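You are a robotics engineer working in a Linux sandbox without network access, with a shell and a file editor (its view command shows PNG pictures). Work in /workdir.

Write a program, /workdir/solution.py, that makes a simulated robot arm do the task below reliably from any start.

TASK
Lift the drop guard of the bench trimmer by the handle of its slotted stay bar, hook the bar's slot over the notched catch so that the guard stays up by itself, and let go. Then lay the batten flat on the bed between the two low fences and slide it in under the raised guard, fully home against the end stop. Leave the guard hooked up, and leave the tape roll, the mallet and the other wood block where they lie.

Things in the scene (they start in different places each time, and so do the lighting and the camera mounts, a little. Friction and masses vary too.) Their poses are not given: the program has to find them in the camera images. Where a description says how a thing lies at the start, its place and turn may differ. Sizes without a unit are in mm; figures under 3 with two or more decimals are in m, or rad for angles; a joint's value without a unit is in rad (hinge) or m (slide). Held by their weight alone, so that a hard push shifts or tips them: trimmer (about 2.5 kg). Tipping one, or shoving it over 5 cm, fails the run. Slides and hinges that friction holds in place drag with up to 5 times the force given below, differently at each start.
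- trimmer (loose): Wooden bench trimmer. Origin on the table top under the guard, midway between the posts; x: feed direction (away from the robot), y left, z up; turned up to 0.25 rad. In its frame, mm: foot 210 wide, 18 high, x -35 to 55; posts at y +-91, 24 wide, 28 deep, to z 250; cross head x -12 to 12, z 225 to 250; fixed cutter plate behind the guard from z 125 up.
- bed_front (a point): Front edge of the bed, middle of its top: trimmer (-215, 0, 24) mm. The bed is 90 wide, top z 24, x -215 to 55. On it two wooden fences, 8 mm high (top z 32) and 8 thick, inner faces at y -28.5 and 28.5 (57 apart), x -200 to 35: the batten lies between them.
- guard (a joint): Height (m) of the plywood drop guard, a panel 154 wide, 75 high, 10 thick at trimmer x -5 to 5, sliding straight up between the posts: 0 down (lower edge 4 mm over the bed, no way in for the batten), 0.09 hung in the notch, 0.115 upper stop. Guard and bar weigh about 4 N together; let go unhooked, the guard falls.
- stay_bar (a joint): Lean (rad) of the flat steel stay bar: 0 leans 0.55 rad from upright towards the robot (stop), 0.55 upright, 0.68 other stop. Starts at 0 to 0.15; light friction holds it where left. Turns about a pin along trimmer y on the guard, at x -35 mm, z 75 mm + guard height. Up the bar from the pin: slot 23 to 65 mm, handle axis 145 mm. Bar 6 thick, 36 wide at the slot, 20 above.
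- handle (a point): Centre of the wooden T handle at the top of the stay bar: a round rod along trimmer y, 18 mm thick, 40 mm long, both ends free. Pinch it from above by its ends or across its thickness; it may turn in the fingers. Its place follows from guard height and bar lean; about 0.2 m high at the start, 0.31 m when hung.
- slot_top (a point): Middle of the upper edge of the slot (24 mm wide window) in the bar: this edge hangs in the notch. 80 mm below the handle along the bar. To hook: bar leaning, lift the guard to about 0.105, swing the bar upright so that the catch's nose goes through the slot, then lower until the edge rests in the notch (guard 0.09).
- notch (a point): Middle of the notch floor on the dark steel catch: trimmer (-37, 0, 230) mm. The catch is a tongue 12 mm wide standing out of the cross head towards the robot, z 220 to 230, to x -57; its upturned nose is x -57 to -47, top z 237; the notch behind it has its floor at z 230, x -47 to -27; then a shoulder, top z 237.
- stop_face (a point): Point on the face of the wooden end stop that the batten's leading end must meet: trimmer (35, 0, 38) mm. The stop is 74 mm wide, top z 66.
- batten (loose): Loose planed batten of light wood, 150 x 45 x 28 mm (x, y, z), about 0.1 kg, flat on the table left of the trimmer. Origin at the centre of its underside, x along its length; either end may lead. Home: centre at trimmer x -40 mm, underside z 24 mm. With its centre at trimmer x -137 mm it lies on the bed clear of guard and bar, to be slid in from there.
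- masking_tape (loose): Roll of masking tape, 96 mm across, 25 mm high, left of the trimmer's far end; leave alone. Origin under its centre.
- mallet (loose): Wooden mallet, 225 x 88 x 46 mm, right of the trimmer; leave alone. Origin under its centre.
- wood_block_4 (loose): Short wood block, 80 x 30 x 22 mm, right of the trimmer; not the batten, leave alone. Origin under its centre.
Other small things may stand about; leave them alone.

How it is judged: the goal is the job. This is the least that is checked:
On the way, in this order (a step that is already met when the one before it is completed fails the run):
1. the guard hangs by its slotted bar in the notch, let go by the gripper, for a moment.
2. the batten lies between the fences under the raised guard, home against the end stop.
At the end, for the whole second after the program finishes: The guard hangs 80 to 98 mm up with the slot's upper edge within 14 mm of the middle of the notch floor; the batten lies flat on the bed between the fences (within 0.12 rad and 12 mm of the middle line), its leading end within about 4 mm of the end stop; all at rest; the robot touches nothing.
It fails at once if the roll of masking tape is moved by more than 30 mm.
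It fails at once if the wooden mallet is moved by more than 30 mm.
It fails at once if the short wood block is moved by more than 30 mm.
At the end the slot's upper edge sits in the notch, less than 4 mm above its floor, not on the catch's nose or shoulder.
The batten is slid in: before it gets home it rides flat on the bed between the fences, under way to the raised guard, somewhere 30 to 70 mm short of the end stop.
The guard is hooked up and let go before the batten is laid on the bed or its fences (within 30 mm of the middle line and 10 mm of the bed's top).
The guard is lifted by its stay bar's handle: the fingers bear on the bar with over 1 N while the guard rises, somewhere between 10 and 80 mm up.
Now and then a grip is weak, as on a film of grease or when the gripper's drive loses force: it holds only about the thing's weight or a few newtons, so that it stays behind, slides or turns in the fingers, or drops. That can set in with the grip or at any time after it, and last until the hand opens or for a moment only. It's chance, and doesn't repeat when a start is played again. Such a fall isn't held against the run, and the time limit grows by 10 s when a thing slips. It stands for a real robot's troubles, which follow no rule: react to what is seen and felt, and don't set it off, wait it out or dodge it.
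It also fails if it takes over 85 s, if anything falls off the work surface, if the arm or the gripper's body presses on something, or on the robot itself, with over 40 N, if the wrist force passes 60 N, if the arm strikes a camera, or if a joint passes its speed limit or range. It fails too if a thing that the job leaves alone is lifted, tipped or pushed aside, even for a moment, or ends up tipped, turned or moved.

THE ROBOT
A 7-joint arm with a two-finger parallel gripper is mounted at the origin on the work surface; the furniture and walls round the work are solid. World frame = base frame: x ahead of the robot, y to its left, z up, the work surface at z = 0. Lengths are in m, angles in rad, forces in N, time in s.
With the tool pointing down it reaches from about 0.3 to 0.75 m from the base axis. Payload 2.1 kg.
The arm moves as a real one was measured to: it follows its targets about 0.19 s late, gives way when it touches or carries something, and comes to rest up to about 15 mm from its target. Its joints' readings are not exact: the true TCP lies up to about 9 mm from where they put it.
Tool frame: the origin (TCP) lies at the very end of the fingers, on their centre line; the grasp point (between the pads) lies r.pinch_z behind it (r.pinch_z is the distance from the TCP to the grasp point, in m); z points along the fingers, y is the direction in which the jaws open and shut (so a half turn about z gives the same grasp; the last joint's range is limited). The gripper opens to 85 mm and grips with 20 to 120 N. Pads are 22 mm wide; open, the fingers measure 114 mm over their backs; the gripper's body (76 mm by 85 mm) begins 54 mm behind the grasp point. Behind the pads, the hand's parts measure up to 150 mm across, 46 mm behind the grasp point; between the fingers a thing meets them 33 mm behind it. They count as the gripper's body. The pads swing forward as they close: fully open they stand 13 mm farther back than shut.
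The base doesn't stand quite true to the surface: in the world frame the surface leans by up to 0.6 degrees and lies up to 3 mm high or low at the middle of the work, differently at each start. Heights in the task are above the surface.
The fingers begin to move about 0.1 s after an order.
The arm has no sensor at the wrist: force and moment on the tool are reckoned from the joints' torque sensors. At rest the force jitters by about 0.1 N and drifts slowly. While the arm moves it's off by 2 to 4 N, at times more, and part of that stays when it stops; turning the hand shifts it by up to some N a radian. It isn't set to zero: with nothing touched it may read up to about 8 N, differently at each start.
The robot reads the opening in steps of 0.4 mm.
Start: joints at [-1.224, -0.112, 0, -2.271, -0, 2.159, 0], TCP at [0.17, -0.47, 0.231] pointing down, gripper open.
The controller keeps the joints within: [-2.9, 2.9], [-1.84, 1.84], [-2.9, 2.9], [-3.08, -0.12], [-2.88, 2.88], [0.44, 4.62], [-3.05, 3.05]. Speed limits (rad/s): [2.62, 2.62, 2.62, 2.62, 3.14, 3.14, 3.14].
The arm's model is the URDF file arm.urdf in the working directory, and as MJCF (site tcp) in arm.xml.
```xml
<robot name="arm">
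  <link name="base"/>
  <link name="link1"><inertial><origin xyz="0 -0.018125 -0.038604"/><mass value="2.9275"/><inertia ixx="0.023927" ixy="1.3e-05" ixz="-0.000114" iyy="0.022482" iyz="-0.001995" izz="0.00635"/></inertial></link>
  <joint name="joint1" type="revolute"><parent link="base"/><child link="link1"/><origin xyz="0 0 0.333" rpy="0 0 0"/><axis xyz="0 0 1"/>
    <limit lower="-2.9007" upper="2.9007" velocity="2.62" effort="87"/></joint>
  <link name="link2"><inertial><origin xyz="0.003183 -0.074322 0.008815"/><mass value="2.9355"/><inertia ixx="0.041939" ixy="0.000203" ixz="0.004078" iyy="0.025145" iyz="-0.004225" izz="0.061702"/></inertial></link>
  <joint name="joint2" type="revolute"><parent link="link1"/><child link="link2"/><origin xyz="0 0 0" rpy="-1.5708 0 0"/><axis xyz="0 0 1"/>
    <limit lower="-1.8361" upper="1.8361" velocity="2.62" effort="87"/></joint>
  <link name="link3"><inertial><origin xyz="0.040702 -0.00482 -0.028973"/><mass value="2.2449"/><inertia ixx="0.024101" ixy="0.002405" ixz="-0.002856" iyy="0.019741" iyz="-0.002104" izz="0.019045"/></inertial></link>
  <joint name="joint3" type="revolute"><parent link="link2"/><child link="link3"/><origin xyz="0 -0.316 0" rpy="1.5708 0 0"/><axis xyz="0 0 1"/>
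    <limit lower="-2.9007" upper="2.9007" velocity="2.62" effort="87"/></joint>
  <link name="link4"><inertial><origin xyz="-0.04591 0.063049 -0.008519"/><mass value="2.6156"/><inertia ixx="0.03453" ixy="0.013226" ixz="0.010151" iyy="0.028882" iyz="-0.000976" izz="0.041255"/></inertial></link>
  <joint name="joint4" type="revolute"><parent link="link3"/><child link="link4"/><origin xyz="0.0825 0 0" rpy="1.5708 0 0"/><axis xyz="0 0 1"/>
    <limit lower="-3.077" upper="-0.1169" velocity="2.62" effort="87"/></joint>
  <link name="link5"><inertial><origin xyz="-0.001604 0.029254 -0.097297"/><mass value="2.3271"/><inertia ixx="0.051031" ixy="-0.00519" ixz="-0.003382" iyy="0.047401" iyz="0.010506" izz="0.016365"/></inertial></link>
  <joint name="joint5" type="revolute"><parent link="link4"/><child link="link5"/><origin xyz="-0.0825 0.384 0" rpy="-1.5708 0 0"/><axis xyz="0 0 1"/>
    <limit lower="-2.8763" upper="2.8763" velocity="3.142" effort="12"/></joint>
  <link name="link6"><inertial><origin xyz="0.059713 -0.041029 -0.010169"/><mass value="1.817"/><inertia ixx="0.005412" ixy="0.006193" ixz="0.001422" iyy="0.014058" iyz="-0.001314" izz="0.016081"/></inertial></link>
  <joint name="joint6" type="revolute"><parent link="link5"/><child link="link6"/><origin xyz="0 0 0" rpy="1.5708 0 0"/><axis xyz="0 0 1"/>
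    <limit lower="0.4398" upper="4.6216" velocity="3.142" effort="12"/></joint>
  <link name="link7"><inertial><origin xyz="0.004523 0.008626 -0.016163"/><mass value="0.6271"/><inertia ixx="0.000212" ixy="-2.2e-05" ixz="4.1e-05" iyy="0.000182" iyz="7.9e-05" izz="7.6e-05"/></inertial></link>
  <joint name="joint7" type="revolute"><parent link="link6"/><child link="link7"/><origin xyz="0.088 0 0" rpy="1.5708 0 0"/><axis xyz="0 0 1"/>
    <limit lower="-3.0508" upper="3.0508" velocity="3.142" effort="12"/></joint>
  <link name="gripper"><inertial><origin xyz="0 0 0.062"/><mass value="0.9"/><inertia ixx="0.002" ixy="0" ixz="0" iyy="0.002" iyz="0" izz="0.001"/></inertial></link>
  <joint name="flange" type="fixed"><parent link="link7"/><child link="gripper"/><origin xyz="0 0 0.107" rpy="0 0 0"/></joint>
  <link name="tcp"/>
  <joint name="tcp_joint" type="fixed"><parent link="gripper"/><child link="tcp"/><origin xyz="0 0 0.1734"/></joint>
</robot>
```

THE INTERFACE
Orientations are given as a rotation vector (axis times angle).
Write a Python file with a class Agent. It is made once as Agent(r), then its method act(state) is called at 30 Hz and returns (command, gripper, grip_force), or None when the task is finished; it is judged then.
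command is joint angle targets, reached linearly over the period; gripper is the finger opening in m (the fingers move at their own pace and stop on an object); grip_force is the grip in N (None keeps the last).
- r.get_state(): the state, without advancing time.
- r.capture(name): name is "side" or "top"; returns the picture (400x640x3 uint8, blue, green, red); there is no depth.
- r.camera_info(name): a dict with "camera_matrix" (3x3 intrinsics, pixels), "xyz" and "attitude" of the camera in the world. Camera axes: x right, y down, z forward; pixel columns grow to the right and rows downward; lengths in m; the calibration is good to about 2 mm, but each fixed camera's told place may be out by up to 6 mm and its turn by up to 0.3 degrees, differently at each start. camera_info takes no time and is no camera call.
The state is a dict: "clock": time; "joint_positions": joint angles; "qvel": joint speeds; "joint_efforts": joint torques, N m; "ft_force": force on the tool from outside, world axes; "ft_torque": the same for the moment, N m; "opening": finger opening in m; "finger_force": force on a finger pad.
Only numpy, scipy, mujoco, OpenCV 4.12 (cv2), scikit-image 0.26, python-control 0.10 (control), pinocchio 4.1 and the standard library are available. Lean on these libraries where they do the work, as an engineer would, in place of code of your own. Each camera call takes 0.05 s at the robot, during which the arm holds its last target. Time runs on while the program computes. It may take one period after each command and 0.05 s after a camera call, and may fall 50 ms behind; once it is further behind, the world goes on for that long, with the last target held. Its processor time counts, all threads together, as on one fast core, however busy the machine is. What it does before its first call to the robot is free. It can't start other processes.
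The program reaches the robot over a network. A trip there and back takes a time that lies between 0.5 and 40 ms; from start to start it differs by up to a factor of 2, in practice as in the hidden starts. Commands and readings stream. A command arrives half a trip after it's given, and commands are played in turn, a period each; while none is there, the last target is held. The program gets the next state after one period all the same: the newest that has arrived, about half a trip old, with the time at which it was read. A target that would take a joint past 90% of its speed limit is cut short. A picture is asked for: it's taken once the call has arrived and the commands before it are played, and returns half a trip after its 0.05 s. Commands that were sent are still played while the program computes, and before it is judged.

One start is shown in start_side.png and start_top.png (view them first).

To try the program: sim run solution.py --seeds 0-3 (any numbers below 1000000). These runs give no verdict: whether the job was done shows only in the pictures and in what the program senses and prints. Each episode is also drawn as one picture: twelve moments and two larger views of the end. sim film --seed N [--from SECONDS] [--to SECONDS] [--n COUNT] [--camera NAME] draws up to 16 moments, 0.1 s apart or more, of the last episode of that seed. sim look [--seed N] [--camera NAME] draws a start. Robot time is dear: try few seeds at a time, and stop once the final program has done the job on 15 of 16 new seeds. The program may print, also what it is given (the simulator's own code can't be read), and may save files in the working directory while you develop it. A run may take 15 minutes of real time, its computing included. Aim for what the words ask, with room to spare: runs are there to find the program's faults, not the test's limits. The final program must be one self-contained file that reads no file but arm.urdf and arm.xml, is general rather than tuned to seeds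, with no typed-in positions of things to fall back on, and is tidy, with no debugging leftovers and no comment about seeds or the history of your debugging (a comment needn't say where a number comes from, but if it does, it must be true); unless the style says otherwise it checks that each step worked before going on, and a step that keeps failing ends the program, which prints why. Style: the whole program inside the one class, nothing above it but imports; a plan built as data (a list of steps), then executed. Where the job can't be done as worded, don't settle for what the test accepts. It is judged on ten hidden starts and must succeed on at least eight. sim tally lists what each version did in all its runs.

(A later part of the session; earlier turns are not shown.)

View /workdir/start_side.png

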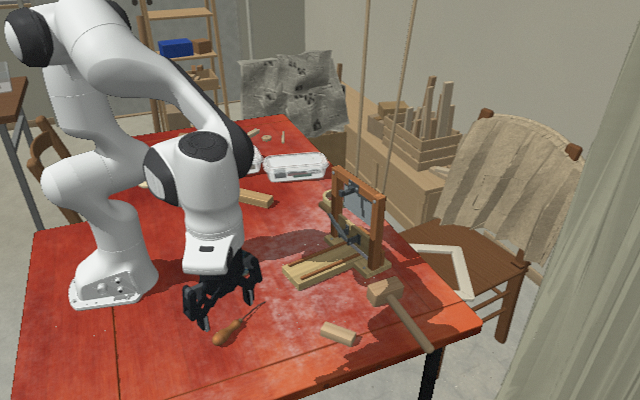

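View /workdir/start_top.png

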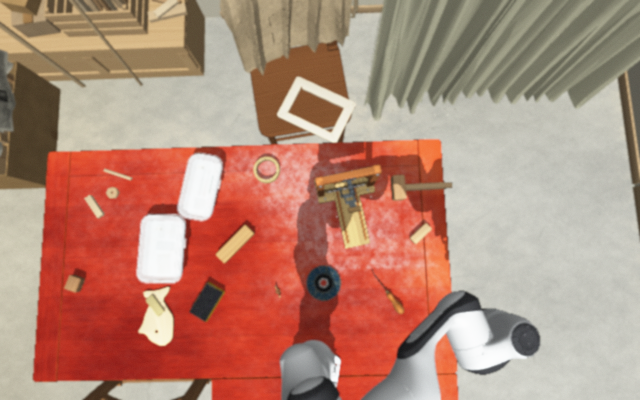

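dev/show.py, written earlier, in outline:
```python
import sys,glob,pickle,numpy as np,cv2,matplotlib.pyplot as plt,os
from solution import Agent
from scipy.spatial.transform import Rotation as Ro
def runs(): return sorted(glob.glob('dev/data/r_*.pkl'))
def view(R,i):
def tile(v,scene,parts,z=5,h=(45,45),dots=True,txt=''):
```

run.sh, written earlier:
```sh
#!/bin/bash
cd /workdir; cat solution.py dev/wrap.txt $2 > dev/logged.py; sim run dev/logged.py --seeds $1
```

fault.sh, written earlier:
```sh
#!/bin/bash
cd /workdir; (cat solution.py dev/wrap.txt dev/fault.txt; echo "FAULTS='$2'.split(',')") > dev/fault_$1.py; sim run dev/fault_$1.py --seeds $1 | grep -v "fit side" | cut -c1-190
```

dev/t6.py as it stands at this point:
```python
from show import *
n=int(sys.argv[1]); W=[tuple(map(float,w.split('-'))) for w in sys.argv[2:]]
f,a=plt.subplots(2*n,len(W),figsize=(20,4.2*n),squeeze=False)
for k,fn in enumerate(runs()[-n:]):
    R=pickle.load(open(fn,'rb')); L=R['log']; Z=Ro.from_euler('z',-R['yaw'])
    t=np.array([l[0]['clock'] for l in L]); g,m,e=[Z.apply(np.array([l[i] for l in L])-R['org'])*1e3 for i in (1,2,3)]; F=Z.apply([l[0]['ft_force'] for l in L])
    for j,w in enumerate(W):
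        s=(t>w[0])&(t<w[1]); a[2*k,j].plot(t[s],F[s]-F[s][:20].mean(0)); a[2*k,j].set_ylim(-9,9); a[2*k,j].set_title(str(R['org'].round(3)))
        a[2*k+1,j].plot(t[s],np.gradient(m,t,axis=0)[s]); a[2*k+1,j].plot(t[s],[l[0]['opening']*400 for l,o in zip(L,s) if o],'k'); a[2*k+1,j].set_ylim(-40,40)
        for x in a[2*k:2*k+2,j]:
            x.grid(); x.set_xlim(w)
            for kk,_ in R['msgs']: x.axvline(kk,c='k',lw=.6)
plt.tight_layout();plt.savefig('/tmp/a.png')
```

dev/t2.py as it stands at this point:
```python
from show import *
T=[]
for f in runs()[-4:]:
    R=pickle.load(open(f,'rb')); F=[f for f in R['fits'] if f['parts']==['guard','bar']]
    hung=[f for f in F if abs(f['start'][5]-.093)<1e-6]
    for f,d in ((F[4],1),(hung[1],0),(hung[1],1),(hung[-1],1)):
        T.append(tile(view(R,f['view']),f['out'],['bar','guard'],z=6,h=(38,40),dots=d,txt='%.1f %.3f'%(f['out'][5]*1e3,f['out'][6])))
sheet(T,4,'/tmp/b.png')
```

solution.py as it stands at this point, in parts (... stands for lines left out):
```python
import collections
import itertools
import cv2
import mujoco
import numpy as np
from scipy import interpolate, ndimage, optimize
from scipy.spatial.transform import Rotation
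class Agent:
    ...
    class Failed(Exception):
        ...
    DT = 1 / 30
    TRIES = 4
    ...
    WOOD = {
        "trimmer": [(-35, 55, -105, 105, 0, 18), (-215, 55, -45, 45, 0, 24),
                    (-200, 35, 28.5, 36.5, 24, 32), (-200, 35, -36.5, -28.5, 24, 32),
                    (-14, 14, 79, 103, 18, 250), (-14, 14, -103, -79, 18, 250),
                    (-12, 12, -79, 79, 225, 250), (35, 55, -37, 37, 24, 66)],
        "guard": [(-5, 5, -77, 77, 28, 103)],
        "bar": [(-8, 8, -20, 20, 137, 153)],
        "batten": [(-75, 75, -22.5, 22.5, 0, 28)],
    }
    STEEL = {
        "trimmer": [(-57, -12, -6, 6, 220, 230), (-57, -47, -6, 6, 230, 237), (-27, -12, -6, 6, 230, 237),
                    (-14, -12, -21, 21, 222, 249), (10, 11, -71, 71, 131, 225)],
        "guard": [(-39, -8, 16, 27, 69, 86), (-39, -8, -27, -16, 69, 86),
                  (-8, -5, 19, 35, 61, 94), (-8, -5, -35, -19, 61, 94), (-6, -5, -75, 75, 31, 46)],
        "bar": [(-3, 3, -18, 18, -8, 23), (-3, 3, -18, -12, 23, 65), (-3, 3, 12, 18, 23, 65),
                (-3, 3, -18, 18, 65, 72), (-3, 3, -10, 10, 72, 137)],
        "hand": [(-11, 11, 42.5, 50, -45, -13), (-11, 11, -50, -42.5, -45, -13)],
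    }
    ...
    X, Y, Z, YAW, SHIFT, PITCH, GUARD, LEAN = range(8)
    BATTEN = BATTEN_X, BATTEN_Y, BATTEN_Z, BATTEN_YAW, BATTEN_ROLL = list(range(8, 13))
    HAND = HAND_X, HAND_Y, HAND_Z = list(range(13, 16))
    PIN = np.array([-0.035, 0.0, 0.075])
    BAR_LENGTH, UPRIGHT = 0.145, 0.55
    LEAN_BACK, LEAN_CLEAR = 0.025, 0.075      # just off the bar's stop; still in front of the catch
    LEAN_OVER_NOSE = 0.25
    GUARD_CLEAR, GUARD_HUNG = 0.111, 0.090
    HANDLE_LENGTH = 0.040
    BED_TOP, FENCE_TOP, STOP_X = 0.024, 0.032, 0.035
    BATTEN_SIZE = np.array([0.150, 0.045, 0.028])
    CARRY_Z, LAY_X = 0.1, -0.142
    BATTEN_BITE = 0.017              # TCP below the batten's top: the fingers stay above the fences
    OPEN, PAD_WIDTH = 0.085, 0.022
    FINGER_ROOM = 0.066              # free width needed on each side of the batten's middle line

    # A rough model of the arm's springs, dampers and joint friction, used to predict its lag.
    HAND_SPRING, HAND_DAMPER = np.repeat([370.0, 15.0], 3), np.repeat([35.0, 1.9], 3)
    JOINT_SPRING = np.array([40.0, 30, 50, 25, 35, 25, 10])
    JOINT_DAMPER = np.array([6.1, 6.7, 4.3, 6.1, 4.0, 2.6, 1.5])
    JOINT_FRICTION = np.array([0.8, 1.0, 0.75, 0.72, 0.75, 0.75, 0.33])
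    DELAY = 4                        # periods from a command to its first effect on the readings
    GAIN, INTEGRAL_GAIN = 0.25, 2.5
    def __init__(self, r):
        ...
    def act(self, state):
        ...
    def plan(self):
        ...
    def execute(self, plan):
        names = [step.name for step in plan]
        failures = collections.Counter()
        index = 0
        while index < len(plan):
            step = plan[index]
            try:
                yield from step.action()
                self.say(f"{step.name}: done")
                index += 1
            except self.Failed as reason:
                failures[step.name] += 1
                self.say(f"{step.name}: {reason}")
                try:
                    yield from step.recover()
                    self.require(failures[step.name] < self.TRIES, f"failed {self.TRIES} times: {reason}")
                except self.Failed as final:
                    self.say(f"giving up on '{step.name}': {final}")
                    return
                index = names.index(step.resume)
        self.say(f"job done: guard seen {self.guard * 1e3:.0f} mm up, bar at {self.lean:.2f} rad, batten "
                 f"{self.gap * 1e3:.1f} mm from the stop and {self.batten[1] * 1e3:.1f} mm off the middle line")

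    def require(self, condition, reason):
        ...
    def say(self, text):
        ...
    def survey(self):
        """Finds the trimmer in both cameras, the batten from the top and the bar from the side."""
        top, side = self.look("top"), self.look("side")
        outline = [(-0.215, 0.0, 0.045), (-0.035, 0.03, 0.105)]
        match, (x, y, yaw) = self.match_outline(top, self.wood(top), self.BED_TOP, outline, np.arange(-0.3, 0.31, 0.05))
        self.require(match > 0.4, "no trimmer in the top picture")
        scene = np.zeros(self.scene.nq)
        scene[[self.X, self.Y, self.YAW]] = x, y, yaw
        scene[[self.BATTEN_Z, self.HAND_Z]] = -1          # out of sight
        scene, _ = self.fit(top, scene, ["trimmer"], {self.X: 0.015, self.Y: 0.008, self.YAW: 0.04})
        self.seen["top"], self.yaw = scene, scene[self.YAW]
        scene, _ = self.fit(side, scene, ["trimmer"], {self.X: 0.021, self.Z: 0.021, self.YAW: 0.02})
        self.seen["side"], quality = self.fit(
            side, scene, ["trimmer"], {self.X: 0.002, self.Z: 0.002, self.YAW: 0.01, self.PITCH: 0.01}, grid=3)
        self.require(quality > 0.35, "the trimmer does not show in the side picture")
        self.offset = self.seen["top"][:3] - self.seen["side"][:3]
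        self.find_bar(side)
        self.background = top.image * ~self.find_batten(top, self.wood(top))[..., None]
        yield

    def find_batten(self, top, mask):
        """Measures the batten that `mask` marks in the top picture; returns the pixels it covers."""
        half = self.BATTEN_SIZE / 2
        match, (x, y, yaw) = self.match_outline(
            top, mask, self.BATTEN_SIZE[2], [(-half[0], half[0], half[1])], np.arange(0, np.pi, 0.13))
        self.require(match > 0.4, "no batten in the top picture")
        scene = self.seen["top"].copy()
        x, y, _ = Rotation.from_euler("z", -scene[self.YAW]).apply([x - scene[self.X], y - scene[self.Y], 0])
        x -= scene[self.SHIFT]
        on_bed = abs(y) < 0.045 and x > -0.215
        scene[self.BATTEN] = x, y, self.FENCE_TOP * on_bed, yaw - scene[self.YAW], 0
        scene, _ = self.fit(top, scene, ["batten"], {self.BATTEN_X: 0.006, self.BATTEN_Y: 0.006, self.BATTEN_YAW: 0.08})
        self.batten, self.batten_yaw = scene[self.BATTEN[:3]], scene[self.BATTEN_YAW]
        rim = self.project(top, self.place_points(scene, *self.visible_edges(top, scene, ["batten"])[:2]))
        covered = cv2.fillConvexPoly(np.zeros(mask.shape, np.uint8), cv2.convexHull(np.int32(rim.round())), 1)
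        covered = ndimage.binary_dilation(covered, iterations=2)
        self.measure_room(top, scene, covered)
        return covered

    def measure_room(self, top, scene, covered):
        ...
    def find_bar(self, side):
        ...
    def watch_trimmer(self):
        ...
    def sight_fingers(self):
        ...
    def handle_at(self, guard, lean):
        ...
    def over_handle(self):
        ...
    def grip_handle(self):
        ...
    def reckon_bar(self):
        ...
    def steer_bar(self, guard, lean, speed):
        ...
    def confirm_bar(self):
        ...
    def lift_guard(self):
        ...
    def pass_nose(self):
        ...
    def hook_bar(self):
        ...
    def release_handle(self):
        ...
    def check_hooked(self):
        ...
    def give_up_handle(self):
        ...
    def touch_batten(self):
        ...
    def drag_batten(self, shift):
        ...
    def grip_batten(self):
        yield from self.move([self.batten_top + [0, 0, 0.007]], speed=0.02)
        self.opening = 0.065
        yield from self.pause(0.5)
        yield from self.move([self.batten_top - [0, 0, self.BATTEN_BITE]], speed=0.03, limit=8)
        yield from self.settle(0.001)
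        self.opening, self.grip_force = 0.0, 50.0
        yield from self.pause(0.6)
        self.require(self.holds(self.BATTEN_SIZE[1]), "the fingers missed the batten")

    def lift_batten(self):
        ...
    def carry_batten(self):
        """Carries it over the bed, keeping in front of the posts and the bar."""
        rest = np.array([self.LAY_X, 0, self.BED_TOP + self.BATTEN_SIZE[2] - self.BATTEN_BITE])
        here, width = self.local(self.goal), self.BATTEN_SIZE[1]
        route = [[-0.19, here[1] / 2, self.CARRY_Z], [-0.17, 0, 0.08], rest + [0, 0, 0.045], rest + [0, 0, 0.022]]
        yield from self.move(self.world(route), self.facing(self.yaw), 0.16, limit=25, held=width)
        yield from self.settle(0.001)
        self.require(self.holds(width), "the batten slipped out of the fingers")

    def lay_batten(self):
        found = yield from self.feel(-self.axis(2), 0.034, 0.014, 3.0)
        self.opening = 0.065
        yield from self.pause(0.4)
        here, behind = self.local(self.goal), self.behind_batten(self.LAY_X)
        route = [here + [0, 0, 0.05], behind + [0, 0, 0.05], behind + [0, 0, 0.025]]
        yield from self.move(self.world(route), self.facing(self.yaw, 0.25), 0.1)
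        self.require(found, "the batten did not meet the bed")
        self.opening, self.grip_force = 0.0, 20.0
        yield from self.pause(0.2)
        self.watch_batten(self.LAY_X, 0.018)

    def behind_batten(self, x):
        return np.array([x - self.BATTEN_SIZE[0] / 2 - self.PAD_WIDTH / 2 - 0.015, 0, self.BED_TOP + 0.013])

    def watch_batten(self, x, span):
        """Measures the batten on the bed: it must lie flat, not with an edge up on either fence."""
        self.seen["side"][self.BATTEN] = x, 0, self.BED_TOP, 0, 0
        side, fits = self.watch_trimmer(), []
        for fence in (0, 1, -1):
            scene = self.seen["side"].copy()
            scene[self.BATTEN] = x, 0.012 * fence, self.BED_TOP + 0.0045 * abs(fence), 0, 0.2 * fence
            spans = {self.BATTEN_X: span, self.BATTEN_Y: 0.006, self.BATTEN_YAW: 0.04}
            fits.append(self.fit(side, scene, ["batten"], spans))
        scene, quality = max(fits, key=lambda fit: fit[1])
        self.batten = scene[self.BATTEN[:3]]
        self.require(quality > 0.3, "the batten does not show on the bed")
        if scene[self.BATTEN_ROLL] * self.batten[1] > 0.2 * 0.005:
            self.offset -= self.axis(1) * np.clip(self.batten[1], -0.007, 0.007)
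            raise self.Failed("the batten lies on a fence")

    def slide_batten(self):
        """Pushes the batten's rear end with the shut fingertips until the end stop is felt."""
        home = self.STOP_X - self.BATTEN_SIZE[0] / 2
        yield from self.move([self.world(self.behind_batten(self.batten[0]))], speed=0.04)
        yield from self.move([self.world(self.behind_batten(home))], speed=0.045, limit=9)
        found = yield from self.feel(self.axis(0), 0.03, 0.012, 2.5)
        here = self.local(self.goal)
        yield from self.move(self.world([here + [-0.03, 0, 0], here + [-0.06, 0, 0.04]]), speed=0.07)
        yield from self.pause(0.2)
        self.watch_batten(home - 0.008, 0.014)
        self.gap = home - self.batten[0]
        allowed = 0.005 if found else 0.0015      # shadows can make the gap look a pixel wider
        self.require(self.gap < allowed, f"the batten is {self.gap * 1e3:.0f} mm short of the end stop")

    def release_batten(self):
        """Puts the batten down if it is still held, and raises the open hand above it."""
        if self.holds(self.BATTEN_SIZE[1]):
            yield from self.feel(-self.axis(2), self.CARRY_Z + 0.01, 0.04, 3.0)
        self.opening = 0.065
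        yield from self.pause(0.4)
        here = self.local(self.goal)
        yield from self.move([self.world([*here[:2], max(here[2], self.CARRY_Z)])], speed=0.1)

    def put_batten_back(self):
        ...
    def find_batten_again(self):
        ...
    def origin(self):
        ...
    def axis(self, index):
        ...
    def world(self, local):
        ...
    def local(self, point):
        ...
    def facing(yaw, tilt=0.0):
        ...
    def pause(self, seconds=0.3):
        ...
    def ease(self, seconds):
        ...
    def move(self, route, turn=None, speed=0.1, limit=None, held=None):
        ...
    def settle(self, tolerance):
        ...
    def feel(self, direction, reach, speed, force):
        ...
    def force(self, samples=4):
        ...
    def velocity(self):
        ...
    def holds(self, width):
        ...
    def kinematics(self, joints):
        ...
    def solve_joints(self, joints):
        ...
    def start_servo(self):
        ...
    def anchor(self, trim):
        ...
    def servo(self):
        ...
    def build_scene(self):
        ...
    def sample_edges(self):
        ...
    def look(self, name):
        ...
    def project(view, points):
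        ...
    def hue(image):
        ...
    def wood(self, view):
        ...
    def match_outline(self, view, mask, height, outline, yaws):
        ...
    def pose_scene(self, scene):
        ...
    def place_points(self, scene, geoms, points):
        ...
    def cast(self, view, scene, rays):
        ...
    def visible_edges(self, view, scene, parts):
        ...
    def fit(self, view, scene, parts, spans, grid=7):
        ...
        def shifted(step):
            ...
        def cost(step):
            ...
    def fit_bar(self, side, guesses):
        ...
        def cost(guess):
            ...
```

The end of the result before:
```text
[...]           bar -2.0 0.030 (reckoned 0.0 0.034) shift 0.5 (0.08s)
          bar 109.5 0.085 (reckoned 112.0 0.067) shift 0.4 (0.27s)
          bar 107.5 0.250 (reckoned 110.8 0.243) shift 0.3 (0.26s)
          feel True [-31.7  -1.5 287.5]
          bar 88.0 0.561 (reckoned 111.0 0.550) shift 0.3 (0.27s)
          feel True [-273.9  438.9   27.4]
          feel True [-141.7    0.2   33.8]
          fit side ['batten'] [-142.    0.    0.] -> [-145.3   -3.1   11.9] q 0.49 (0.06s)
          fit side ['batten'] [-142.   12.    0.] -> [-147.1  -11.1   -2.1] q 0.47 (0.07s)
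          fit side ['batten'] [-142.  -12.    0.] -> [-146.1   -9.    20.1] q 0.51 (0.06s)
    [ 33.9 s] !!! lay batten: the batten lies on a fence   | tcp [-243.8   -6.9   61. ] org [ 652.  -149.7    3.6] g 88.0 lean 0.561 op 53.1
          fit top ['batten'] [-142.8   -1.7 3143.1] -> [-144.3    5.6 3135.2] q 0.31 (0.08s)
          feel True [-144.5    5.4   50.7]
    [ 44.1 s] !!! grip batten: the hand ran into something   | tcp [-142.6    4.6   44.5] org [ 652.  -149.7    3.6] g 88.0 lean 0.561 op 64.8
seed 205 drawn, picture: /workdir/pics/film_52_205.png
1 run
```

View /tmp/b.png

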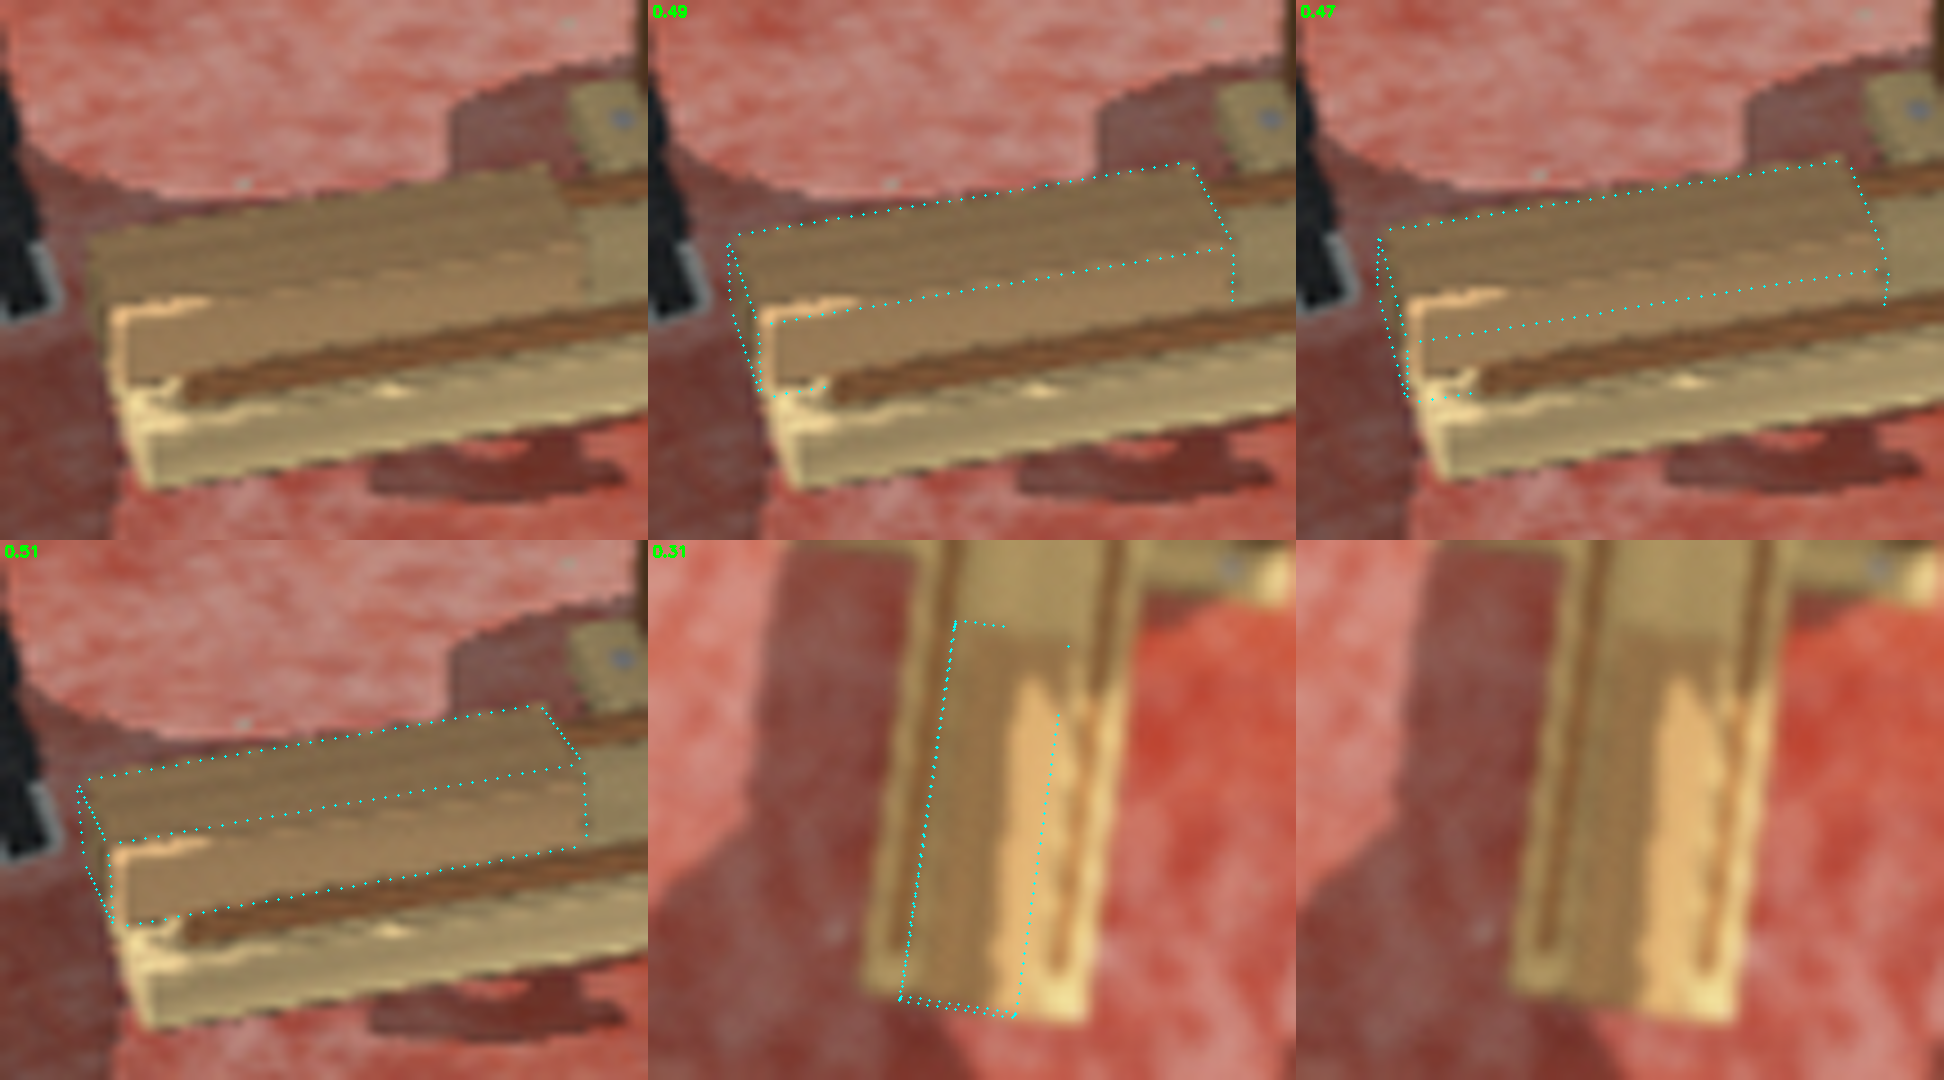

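```bash
cd /workdir; cp solution.py dev/v3.py; python - <<'E'
s=open('solution.py').read()
def rep(a,b,n=1):
    global s
    assert s.count(a)==1,a
    s=s.replace(a,b)
rep('''        scene, _ = self.fit(top, scene, ["batten"], {self.BATTEN_X: 0.006, self.BATTEN_Y: 0.006, self.BATTEN_YAW: 0.08})
''','''        if not on_bed:                                    # on the bed its edges are lost among the fences'
            spans = {self.BATTEN_X: 0.006, self.BATTEN_Y: 0.006, self.BATTEN_YAW: 0.08}
            scene, _ = self.fit(top, scene, ["batten"], spans)
''')
rep('''        self.find_bar(side)
        self.background''','''        self.find_bar(side)
        self.require(self.guard == 0, "the guard is not seen down")
        self.seen["side"][self.Z] += self.seen["side"][self.GUARD]      # zeroes the guard's reading
        self.background''')
rep('''        yield from self.move([self.batten_top + [0, 0, 0.007]], speed=0.02)
        self.opening = 0.065
        yield from self.pause(0.5)
''','''        yield from self.move([self.batten_top + [0, 0, 0.007]], speed=0.02)
        roomy = self.batten[2] > 0 or self.finger_room > self.FINGER_ROOM + 0.02
        self.opening = 0.08 if roomy else 0.065
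        yield from self.pause(0.6)
''')
rep('''        self.opening, self.grip_force = 0.0, 50.0
        yield from self.pause(0.6)''','''        self.opening, self.grip_force = 0.0, 50.0
        yield from self.pause(0.7)''')
rep('''        rest = np.array([self.LAY_X, 0, self.BED_TOP + self.BATTEN_SIZE[2] - self.BATTEN_BITE])
''','''        rest = np.array([self.LAY_X, 0, self.LAY_Z])
''')
rep('''    OPEN, PAD_WIDTH''','''    LAY_Z = BED_TOP + BATTEN_SIZE[2] - BATTEN_BITE
    OPEN, PAD_WIDTH''')
rep('''    def lay_batten(self):
        found = yield from self.feel(-self.axis(2), 0.034, 0.014, 3.0)
''','''    def lay_batten(self):
        """Lowers it until it lands. A high landing means a fence, or that it slid in the fingers."""
        found = yield from self.feel(-self.axis(2), 0.034, 0.014, 3.0)
        landed_high = self.local(self.tcp)[2] > self.LAY_Z + 0.005
''')
rep('''        self.watch_batten(self.LAY_X, 0.018)''','''        self.watch_batten(self.LAY_X, 0.018, landed_high)''')
rep('''    def watch_batten(self, x, span):
        """Measures the batten on the bed: it must lie flat, not with an edge up on either fence."""''','''    def watch_batten(self, x, span, suspect=False):
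        """Measures the batten on the bed. If `suspect`, also tries it with an edge up on either fence."""''')
rep("for fence in (0, 1, -1):","for fence in (0, 1, -1) if suspect else (0,):")
rep("self.behind_batten(self.batten[0]))]","self.behind_batten(min(self.batten[0], self.LAY_X)))]")
open('solution.py','w').write(s)
E
awk 'length>120' solution.py; dev/run.sh 205 | cut -c1-200; dev/fault.sh 13 left; dev/fault.sh 205 bed
```

```text
seed 205: ran (61.57 s, 1.58 s of it while the program computed)
  peaks (forces smoothed over 0.04 s; joint_speed as a share of its limit): {'wrist_N': 10.35, 'joint_speed': 0.38}
  printed:
          bar -1.5 0.034 (reckoned 0.0 0.000) shift 0.0 (0.26s)
          fit top ['batten'] [-274.3  435.2 2363.1] -> [-276.1  437.1 2310.7] q 0.87 (0.04s)
          fit side ['hand'] [544.  229.2] -> [538.5 234.6] q 0.64 (0.03s)
          bar -0.5 0.030 (reckoned 0.0 0.034) shift 0.7 (0.05s)
          bar 111.0 0.079 (reckoned 112.0 0.064) shift 0.8 (0.25s)
          bar 109.0 0.237 (reckoned 110.7 0.245) shift 0.7 (0.26s)
          feel True [-32.   -1.5 288.4]
          bar 89.5 0.565 (reckoned 111.0 0.550) shift 0.7 (0.24s)
          feel True [-273.9  438.9   29.2]
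    [ 27.2 s] !!! lift batten: the grip has gone weak   | tcp [-276.   437.7   90.3] org [ 650.9 -156.6    1.8] g 89.5 lean 0.565 op 44.4
          feel True [-275.1  438.1   -1.1]
          feel True [-274.9  438.3   29.3]
          feel True [-142.     0.2   36.7]
          fit side ['batten'] [-142.    0.    0.] -> [-145.2   -1.2    9.1] q 0.49 (0.06s)
          feel True [-124.1    0.1   37.2]
          fit side ['batten'] [-48.   0.   0.] -> [-40.2   1.5  -2.4] q 0.30 (0.05s)
    [ 51.9 s] !!! slide batten home: the batten does not show on the bed   | tcp [-182.2   -0.6   76.7] org [ 650.9 -156.6    1.8] g 89.5 lean 0.565 op 0.0
          feel True [-123.8    0.1   37.2]
          fit side ['batten'] [-48.   0.   0.] -> [-40.2   1.6  -1.2] q 0.30 (0.05s)
          bar 89.5 0.569 (reckoned 89.5 0.565) shift 0.7 (0.27s)
    [ 59.9 s] !!! job done: guard seen 90 mm up, bar at 0.57 rad, batten 0.2 mm from the stop and 1.6 mm off the middle line   | tcp [-184.1   -0.4   77.1] org [ 650.9 -156.6    1.8] g 89.5 lean 0.569
seed 205 drawn, picture: /workdir/pics/film_53_205.png
1 run
seed 13: ran (74.88 s, 1.68 s of it while the program computed)
  peaks (forces smoothed over 0.04 s; joint_speed as a share of its limit): {'wrist_N': 11.86, 'joint_speed': 0.4}
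  printed:
          bar 0.5 0.056 (reckoned 0.0 0.000) shift 0.0 (0.19s)
          fit top ['batten'] [-391.3  228.1 2723.1] -> [-390.4  227.5 2752. ] q 0.88 (0.06s)
          bar 0.0 0.056 (reckoned 0.0 0.056) shift -0.5 (0.06s)
          bar 113.5 0.055 (reckoned 111.7 0.067) shift -0.5 (0.12s)
          bar 112.5 0.246 (reckoned 110.7 0.242) shift -0.6 (0.20s)
          feel True [-30.7  -1.1 288.8]
          bar 90.5 0.555 (reckoned 111.0 0.550) shift -0.2 (0.23s)
          feel True [-389.1  228.9   32. ]
       >>> inject left 27.5667
          feel True [-141.6    0.3   46.3]
    [ 33.6 s] !!! lay batten: the batten lies on a fence   | tcp [-242.8    6.8   61.9] org [672.3  16.2   0.1] g 90.5 lean 0.555 op 53.1
          feel True [-143.    16.8   62.6]
          feel True [-142.3   -0.2   45.4]
    [ 49.9 s] !!! lay batten: the batten lies on a fence   | tcp [-243.1    6.6   62.1] org [671.8  10.2   0.1] g 90.5 lean 0.555 op 53.1
          feel True [-143.    12.8   60.7]
          feel True [-142.1    0.9   43.7]
          feel True [-122.    -0.2   37.3]
          bar 90.0 0.562 (reckoned 90.5 0.555) shift -0.2 (0.23s)
    [ 73.2 s] !!! job done: guard seen 90 mm up, bar at 0.56 rad, batten -1.2 mm from the stop and -1.0 mm off the middle line   | tcp [-181.9    0.5   77.1] org [671.4  10.2   0.1] g 90.0 l
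seed 13 drawn, picture: /workdir/pics/film_54_13.png
1 run
seed 205: ran (89.55 s, 1.23 s of it while the program computed)
  peaks (forces smoothed over 0.04 s; joint_speed as a share of its limit): {'wrist_N': 11.29, 'joint_speed': 0.46}
  printed:
          bar -1.5 0.034 (reckoned 0.0 0.000) shift 0.0 (0.26s)
          fit top ['batten'] [-274.3  435.2 2363.1] -> [-276.1  437.1 2310.7] q 0.87 (0.06s)
          bar -0.5 0.030 (reckoned 0.0 0.034) shift 0.7 (0.08s)
          bar 111.0 0.078 (reckoned 112.2 0.063) shift 0.9 (0.22s)
          bar 109.0 0.251 (reckoned 110.8 0.244) shift 0.7 (0.25s)
          feel True [-32.1  -1.5 288.2]
          bar 89.5 0.565 (reckoned 111.0 0.550) shift 0.4 (0.26s)
          feel True [-274.4  438.5   29. ]
    [ 26.9 s] !!! lift batten: the grip has gone weak   | tcp [-275.9  437.8   90.2] org [ 650.5 -156.5    2.1] g 89.5 lean 0.565 op 44.4
          feel True [-275.1  438.    -1.5]
          feel True [-274.7  438.5   29.1]
       >>> inject bed 40.925
    [ 41.6 s] !!! carry batten: the batten slipped out of the fingers   | tcp [-141.9    0.6   57.6] org [ 650.5 -156.5    2.1] g 89.5 lean 0.565 op 9.8
          feel True [-147.7    5.4   52.2]
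          feel True [-142.    -0.3   35. ]
          feel True [-123.7    0.1   37.2]
    [ 64.7 s] !!! slide batten home: the batten does not show on the bed   | tcp [-182.    -0.7   76.7] org [ 650.8 -156.5    2.1] g 89.5 lean 0.565 op 0.0
          feel True [-123.6    0.1   37.2]
    [ 72.3 s] !!! slide batten home: the batten does not show on the bed   | tcp [-182.2   -0.9   76.7] org [ 650.8 -156.5    2.1] g 89.5 lean 0.565 op 0.0
          feel True [-123.5    0.1   37.3]
    [ 80.1 s] !!! slide batten home: the batten does not show on the bed   | tcp [-182.1   -0.9   76.8] org [ 650.8 -156.5    2.1] g 89.5 lean 0.565 op 0.0
          feel True [-123.5    0.1   37.2]
    [ 87.8 s] !!! slide batten home: the batten does not show on the bed   | tcp [-182.1   -0.9   76.7] org [ 650.8 -156.5    2.1] g 89.5 lean 0.565 op 0.0
    [ 88.2 s] !!! giving up on 'slide batten home': failed 4 times: the batten does not show on the bed   | tcp [-183.8   -0.1   77.1] org [ 650.8 -156.5    2.1] g 89.5 lean 0.565 op 0.0
seed 205 drawn, picture: /workdir/pics/film_55_205.png
1 run
```

```bash
cd /workdir; python - <<'E'
import sys; sys.path.insert(0,'dev')
from show import *
np.set_printoptions(precision=1,suppress=True)
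f,a=plt.subplots(3,1,figsize=(16,9))
for k,fn in enumerate(runs()[-3:]):
    R=pickle.load(open(fn,'rb')); L=R['log']; t=np.array([l[0]['clock'] for l in L])
    a[k].plot(t,[[l[0]['finger_force'],l[0]['opening']*1e3,l[2][2]*1e3] for l in L]); a[k].set_ylim(-5,110); a[k].set_xlim(22,68); a[k].grid()
plt.savefig('/tmp/a.png')
R=pickle.load(open(runs()[-2],'rb')); T=[]
for f in R['fits']:
    if f['parts']==['batten']: print('%.1f'%f['t'],f['out'][8:13]*1e3,'%.2f'%f['q'])
sc=R['fits'][0]['out']
for i,(t,v) in enumerate(R['views']):
    if v[0]=='top' and t>1:
        s=sc.copy(); s[8:13]=-.143,.011,.028,0,.18; T+=[tile(view(R,i),s,['batten'],z=8,h=(28,32),dots=d) for d in (0,1)]
sheet(T,4,'/tmp/b.png')
E
```

View /tmp/a.png

View /tmp/b.png

```text
0.0 [-390.4  227.5    0.  2752.     0. ] 0.88
33.6 [-142.4   11.    24.   -13.7    0. ] 0.61
33.6 [-142.9   10.7   28.5   -7.6  200. ] 0.77
33.6 [-146.   -14.5   28.5  -15.3 -200. ] 0.56
49.9 [-141.2    6.1   24.    22.8    0. ] 0.60
49.9 [-142.1    6.1   28.5   22.5  200. ] 0.72
49.9 [-146.1  -17.6   28.5   23.7 -200. ] 0.52
66.5 [-137.9   -0.2   24.  -104.6    0. ] 0.60
66.5 [-138.     0.6   28.5  -99.8  200. ] 0.70
66.5 [-137.8   -3.5   28.5  -75.6 -200. ] 0.46
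72.9 [ -38.8   -1.    24.  -124.2    0. ] 0.51
```

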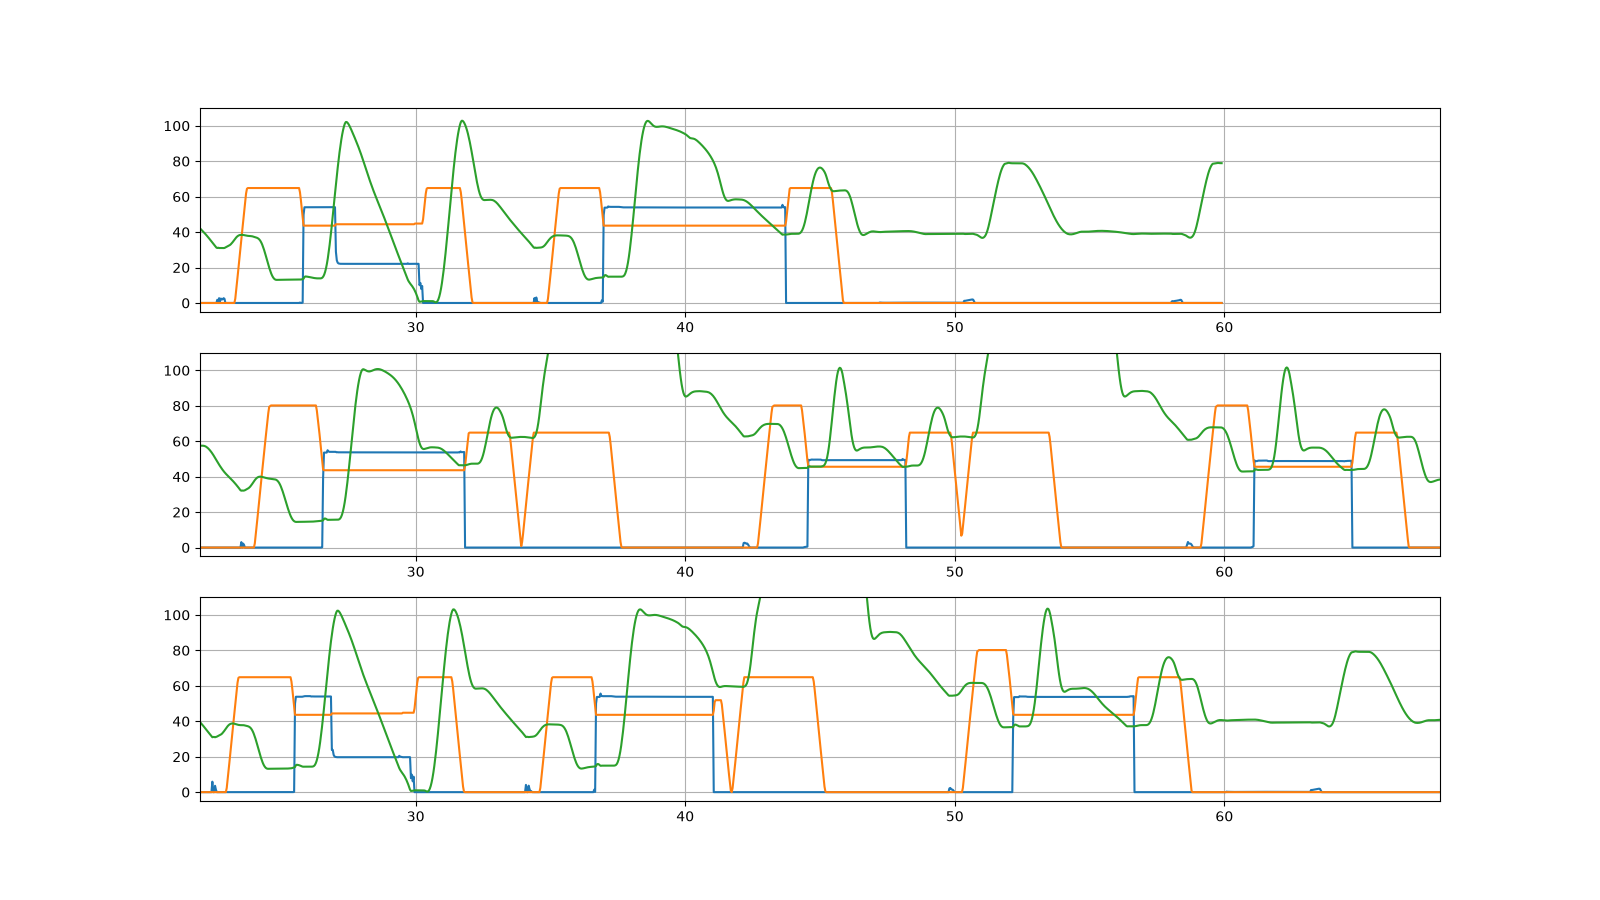

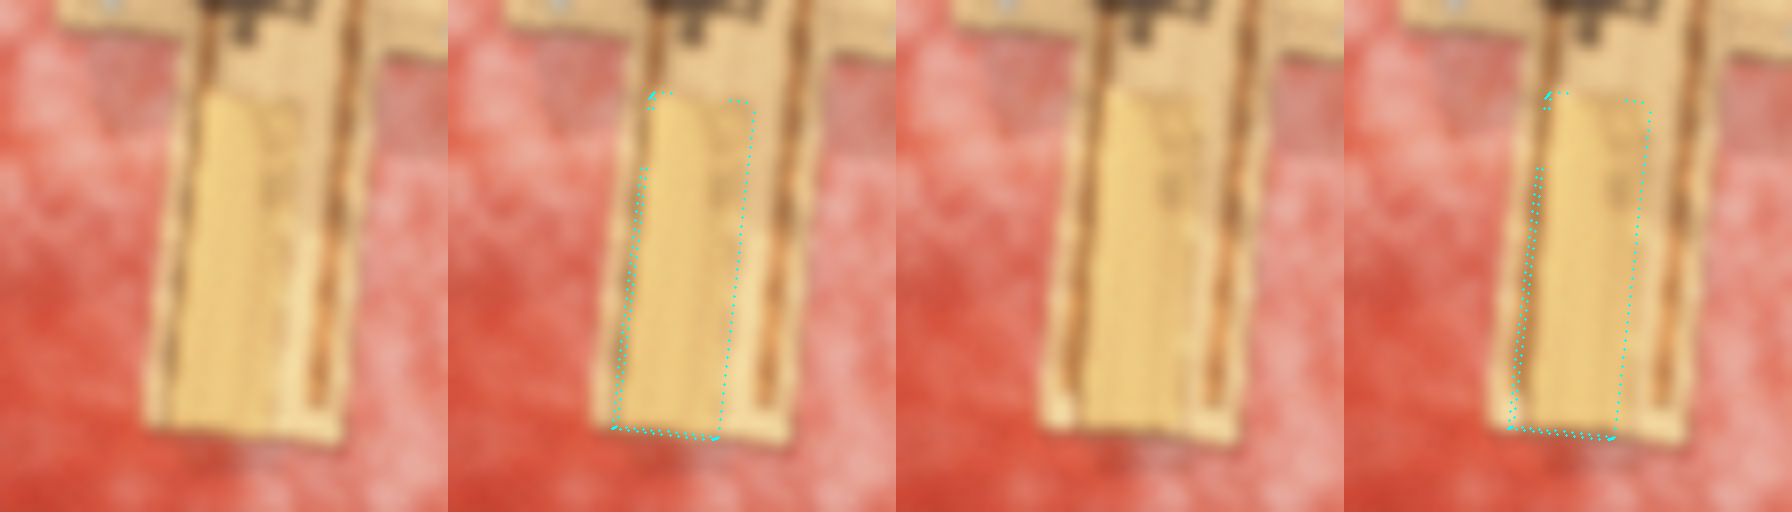

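```bash
cd /workdir; python - <<'E'
s=open('solution.py').read()
def rep(a,b,n=1):
    global s
    assert s.count(a)==1,a
    s=s.replace(a,b)
def between(a,b,new):
    global s
    i=s.index(a); j=s.index(b,i); s=s[:i]+new+s[j:]
rep('''        if not on_bed:                                    # on the bed its edges are lost among the fences'
            spans = {self.BATTEN_X: 0.006, self.BATTEN_Y: 0.006, self.BATTEN_YAW: 0.08}
            scene, _ = self.fit(top, scene, ["batten"], spans)
''','''        spans = {self.BATTEN_X: 0.006, self.BATTEN_Y: 0.006, self.BATTEN_YAW: 0.08}
        if on_bed:                                        # from above, its edges merge with the fences'
            aside = np.r_[self.seen["side"][:self.BATTEN_X], scene[self.BATTEN_X:]]
            aside, _ = self.fit(self.look("side"), aside, ["batten"], {**spans, self.BATTEN_Y: 0.02}, grid=9)
            scene[self.BATTEN_YAW] = aside[self.BATTEN_YAW]
        else:
            scene, _ = self.fit(top, scene, ["batten"], spans)
''')
rep('''        self.watch_batten(self.LAY_X, 0.018, landed_high)
''','''        quality, fence = self.watch_batten(self.LAY_X, 0.018, (0, 1, -1) if landed_high else (0,))
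        self.require(quality > 0.25, "the batten does not show on the bed")
        if fence and fence * self.batten[1] + abs(self.batten_yaw) * self.BATTEN_SIZE[0] / 2 > 0.005:
            self.offset -= self.axis(1) * np.clip(self.batten[1], -0.012, 0.012)
            raise self.Failed("the batten lies on a fence")
''')
between("    def watch_batten(","    def release_batten",'''    def watch_batten(self, x, span, fences=(0,)):
        """Measures the batten on the bed near `x`, trying it flat (0) or with an edge up on the left (1)
        or right (-1) fence. Returns how clearly it shows, and which of `fences` fits best."""
        self.seen["side"][self.BATTEN] = x, 0, self.BED_TOP, 0, 0
        side, fits = self.watch_trimmer(), []
        for fence in fences:
            scene = self.seen["side"].copy()
            scene[self.BATTEN] = x, 0.012 * fence, self.BED_TOP + 0.0045 * abs(fence), 0, 0.2 * fence
            spans = {self.BATTEN_X: span, self.BATTEN_Y: 0.006, self.BATTEN_YAW: 0.04}
            fits.append((*self.fit(side, scene, ["batten"], spans), fence))
        scene, quality, fence = max(fits, key=lambda fit: fit[1])
        self.batten, self.batten_yaw = scene[self.BATTEN[:3]], scene[self.BATTEN_YAW]
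        return quality, fence

    def slide_batten(self):
        """Pushes the batten's rear end with the shut fingertips until the end stop is felt.
        The picture can overrule what was felt, unless the batten lies in deep shadow."""
        home = self.STOP_X - self.BATTEN_SIZE[0] / 2
        yield from self.move([self.world(self.behind_batten(min(self.batten[0], self.LAY_X)))], speed=0.04)
        yield from self.move([self.world(self.behind_batten(home))], speed=0.045, limit=9)
        found = yield from self.feel(self.axis(0), 0.03, 0.012, 2.5)
        here = self.local(self.goal)
        felt_home = found and here[0] + self.PAD_WIDTH / 2 + self.BATTEN_SIZE[0] > self.STOP_X - 0.006
        yield from self.move(self.world([here + [-0.03, 0, 0], here + [-0.06, 0, 0.04]]), speed=0.07)
        yield from self.pause(0.2)
        quality, _ = self.watch_batten(home - 0.008, 0.014)
        self.gap = home - self.batten[0]
        if quality < 0.4:
            self.require(felt_home, "the end stop was not felt")
            return
        allowed = 0.005 if felt_home else 0.0015          # shadows can make the gap look a pixel wider
        self.require(self.gap < allowed, f"the batten is {self.gap * 1e3:.0f} mm short of the end stop")
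        self.require(abs(self.batten[1]) < 0.01 and abs(self.batten_yaw) < 0.1, "the batten lies askew")

''')
rep('''batten "
                 f"{self.gap * 1e3:.1f} mm from the stop and {self.batten[1] * 1e3:.1f} mm off the middle line")''','''batten seen "
                 f"{self.gap * 1e3:.1f} mm from the stop, {self.batten[1] * 1e3:.1f} mm off the middle line "
                 f"and turned {self.batten_yaw:.2f} rad")''')
open('solution.py','w').write(s)
E
awk 'length>120' solution.py; sed -i 's/ | grep -v "fit side" | cut -c1-190/ | grep -v " bar [-0-9]" | cut -c1-220/' dev/fault.sh; dev/fault.sh 13 left; dev/fault.sh 205 bed
```

```text
seed 13: ran (59.13 s, 1.69 s of it while the program computed)
  peaks (forces smoothed over 0.04 s; joint_speed as a share of its limit): {'wrist_N': 11.92, 'joint_speed': 0.4}
  printed:
          fit top ['batten'] [-391.3  228.1 2723.1] -> [-390.4  227.5 2752. ] q 0.88 (0.06s)
          fit side ['hand'] [574.4 232.6] -> [568.9 236.1] q 0.66 (0.04s)
          feel True [-31.4  -1.  288.7]
          feel True [-389.1  228.8   31.7]
       >>> inject left 27.725
          feel True [-141.5    0.4   46.1]
          fit side ['batten'] [-142.    0.    0.] -> [-142.5   10.8  -17. ] q 0.61 (0.04s)
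          fit side ['batten'] [-142.   12.    0.] -> [-142.9   10.8  -10.5] q 0.77 (0.04s)
          fit side ['batten'] [-142.  -12.    0.] -> [-146.   -14.1   -2.5] q 0.55 (0.04s)
    [ 33.8 s] !!! lay batten: the batten lies on a fence   | tcp [-243.2   10.7   61.8] org [671.8  12.4   0.3] g 92.0 lean 0.555 op 53.1
          fit side ['batten'] [-142.9   13.  3113.1] -> [-144.5   -1.1 3135.7] q 0.66 (0.09s)
          feel True [-142.8   12.8   60.7]
          feel True [-142.     0.2   43.5]
          fit side ['batten'] [-142.    0.    0.] -> [-141.9   -0.7  -16.1] q 0.73 (0.07s)
          fit side ['batten'] [-142.   12.    0.] -> [-143.2   -3.4   16.6] q 0.55 (0.07s)
          fit side ['batten'] [-142.  -12.    0.] -> [-143.    -7.4   -8.2] q 0.53 (0.06s)
          feel True [-121.7   -0.2   37.3]
          fit side ['batten'] [-48.   0.   0.] -> [-39.4  -2.5 -39. ] q 0.61 (0.04s)
    [ 57.5 s] !!! job done: guard seen 90 mm up, bar at 0.56 rad, batten seen -0.6 mm from the stop, -2.5 mm off the middle line and turned -0.04 rad   | tcp [-181.8    0.6   77.1] org [671.6  12.4   0.3] g 90.5 lean 0.5
seed 13 drawn, picture: /workdir/pics/film_56_13.png
1 run
seed 205: ran (55.43 s, 1.64 s of it while the program computed)
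  peaks (forces smoothed over 0.04 s; joint_speed as a share of its limit): {'wrist_N': 11.39, 'joint_speed': 0.46}
  printed:
          fit top ['batten'] [-274.3  435.2 2363.1] -> [-276.1  437.1 2310.7] q 0.87 (0.07s)
          fit side ['hand'] [544.1 229.4] -> [538.6 234.2] q 0.64 (0.04s)
          feel True [-32.   -1.5 288.2]
          feel True [-274.1  438.7   28.7]
       >>> inject bed 29.6333
    [ 30.3 s] !!! carry batten: the batten slipped out of the fingers   | tcp [-141.9    0.6   57.7] org [ 651.  -156.6    2.3] g 90.0 lean 0.561 op 9.8
          fit side ['batten'] [-147.9    5.6 3143.1] -> [-150.2   -6.9 3160. ] q 0.56 (0.13s)
          feel True [-148.     5.4   52.1]
          feel True [-141.8   -0.    34.9]
          fit side ['batten'] [-142.    0.    0.] -> [-143.6   -1.1   19.7] q 0.46 (0.06s)
          feel True [-124.     0.1   37.2]
          fit side ['batten'] [-48.   0.   0.] -> [-40.1   0.5  -9.7] q 0.30 (0.04s)
    [ 53.7 s] !!! job done: guard seen 90 mm up, bar at 0.57 rad, batten seen 0.1 mm from the stop, 0.5 mm off the middle line and turned -0.01 rad   | tcp [-184.    -0.4   77. ] org [ 651.  -156.6    2.3] g 89.5 lean 0.
seed 205 drawn, picture: /workdir/pics/film_57_205.png
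1 run
```

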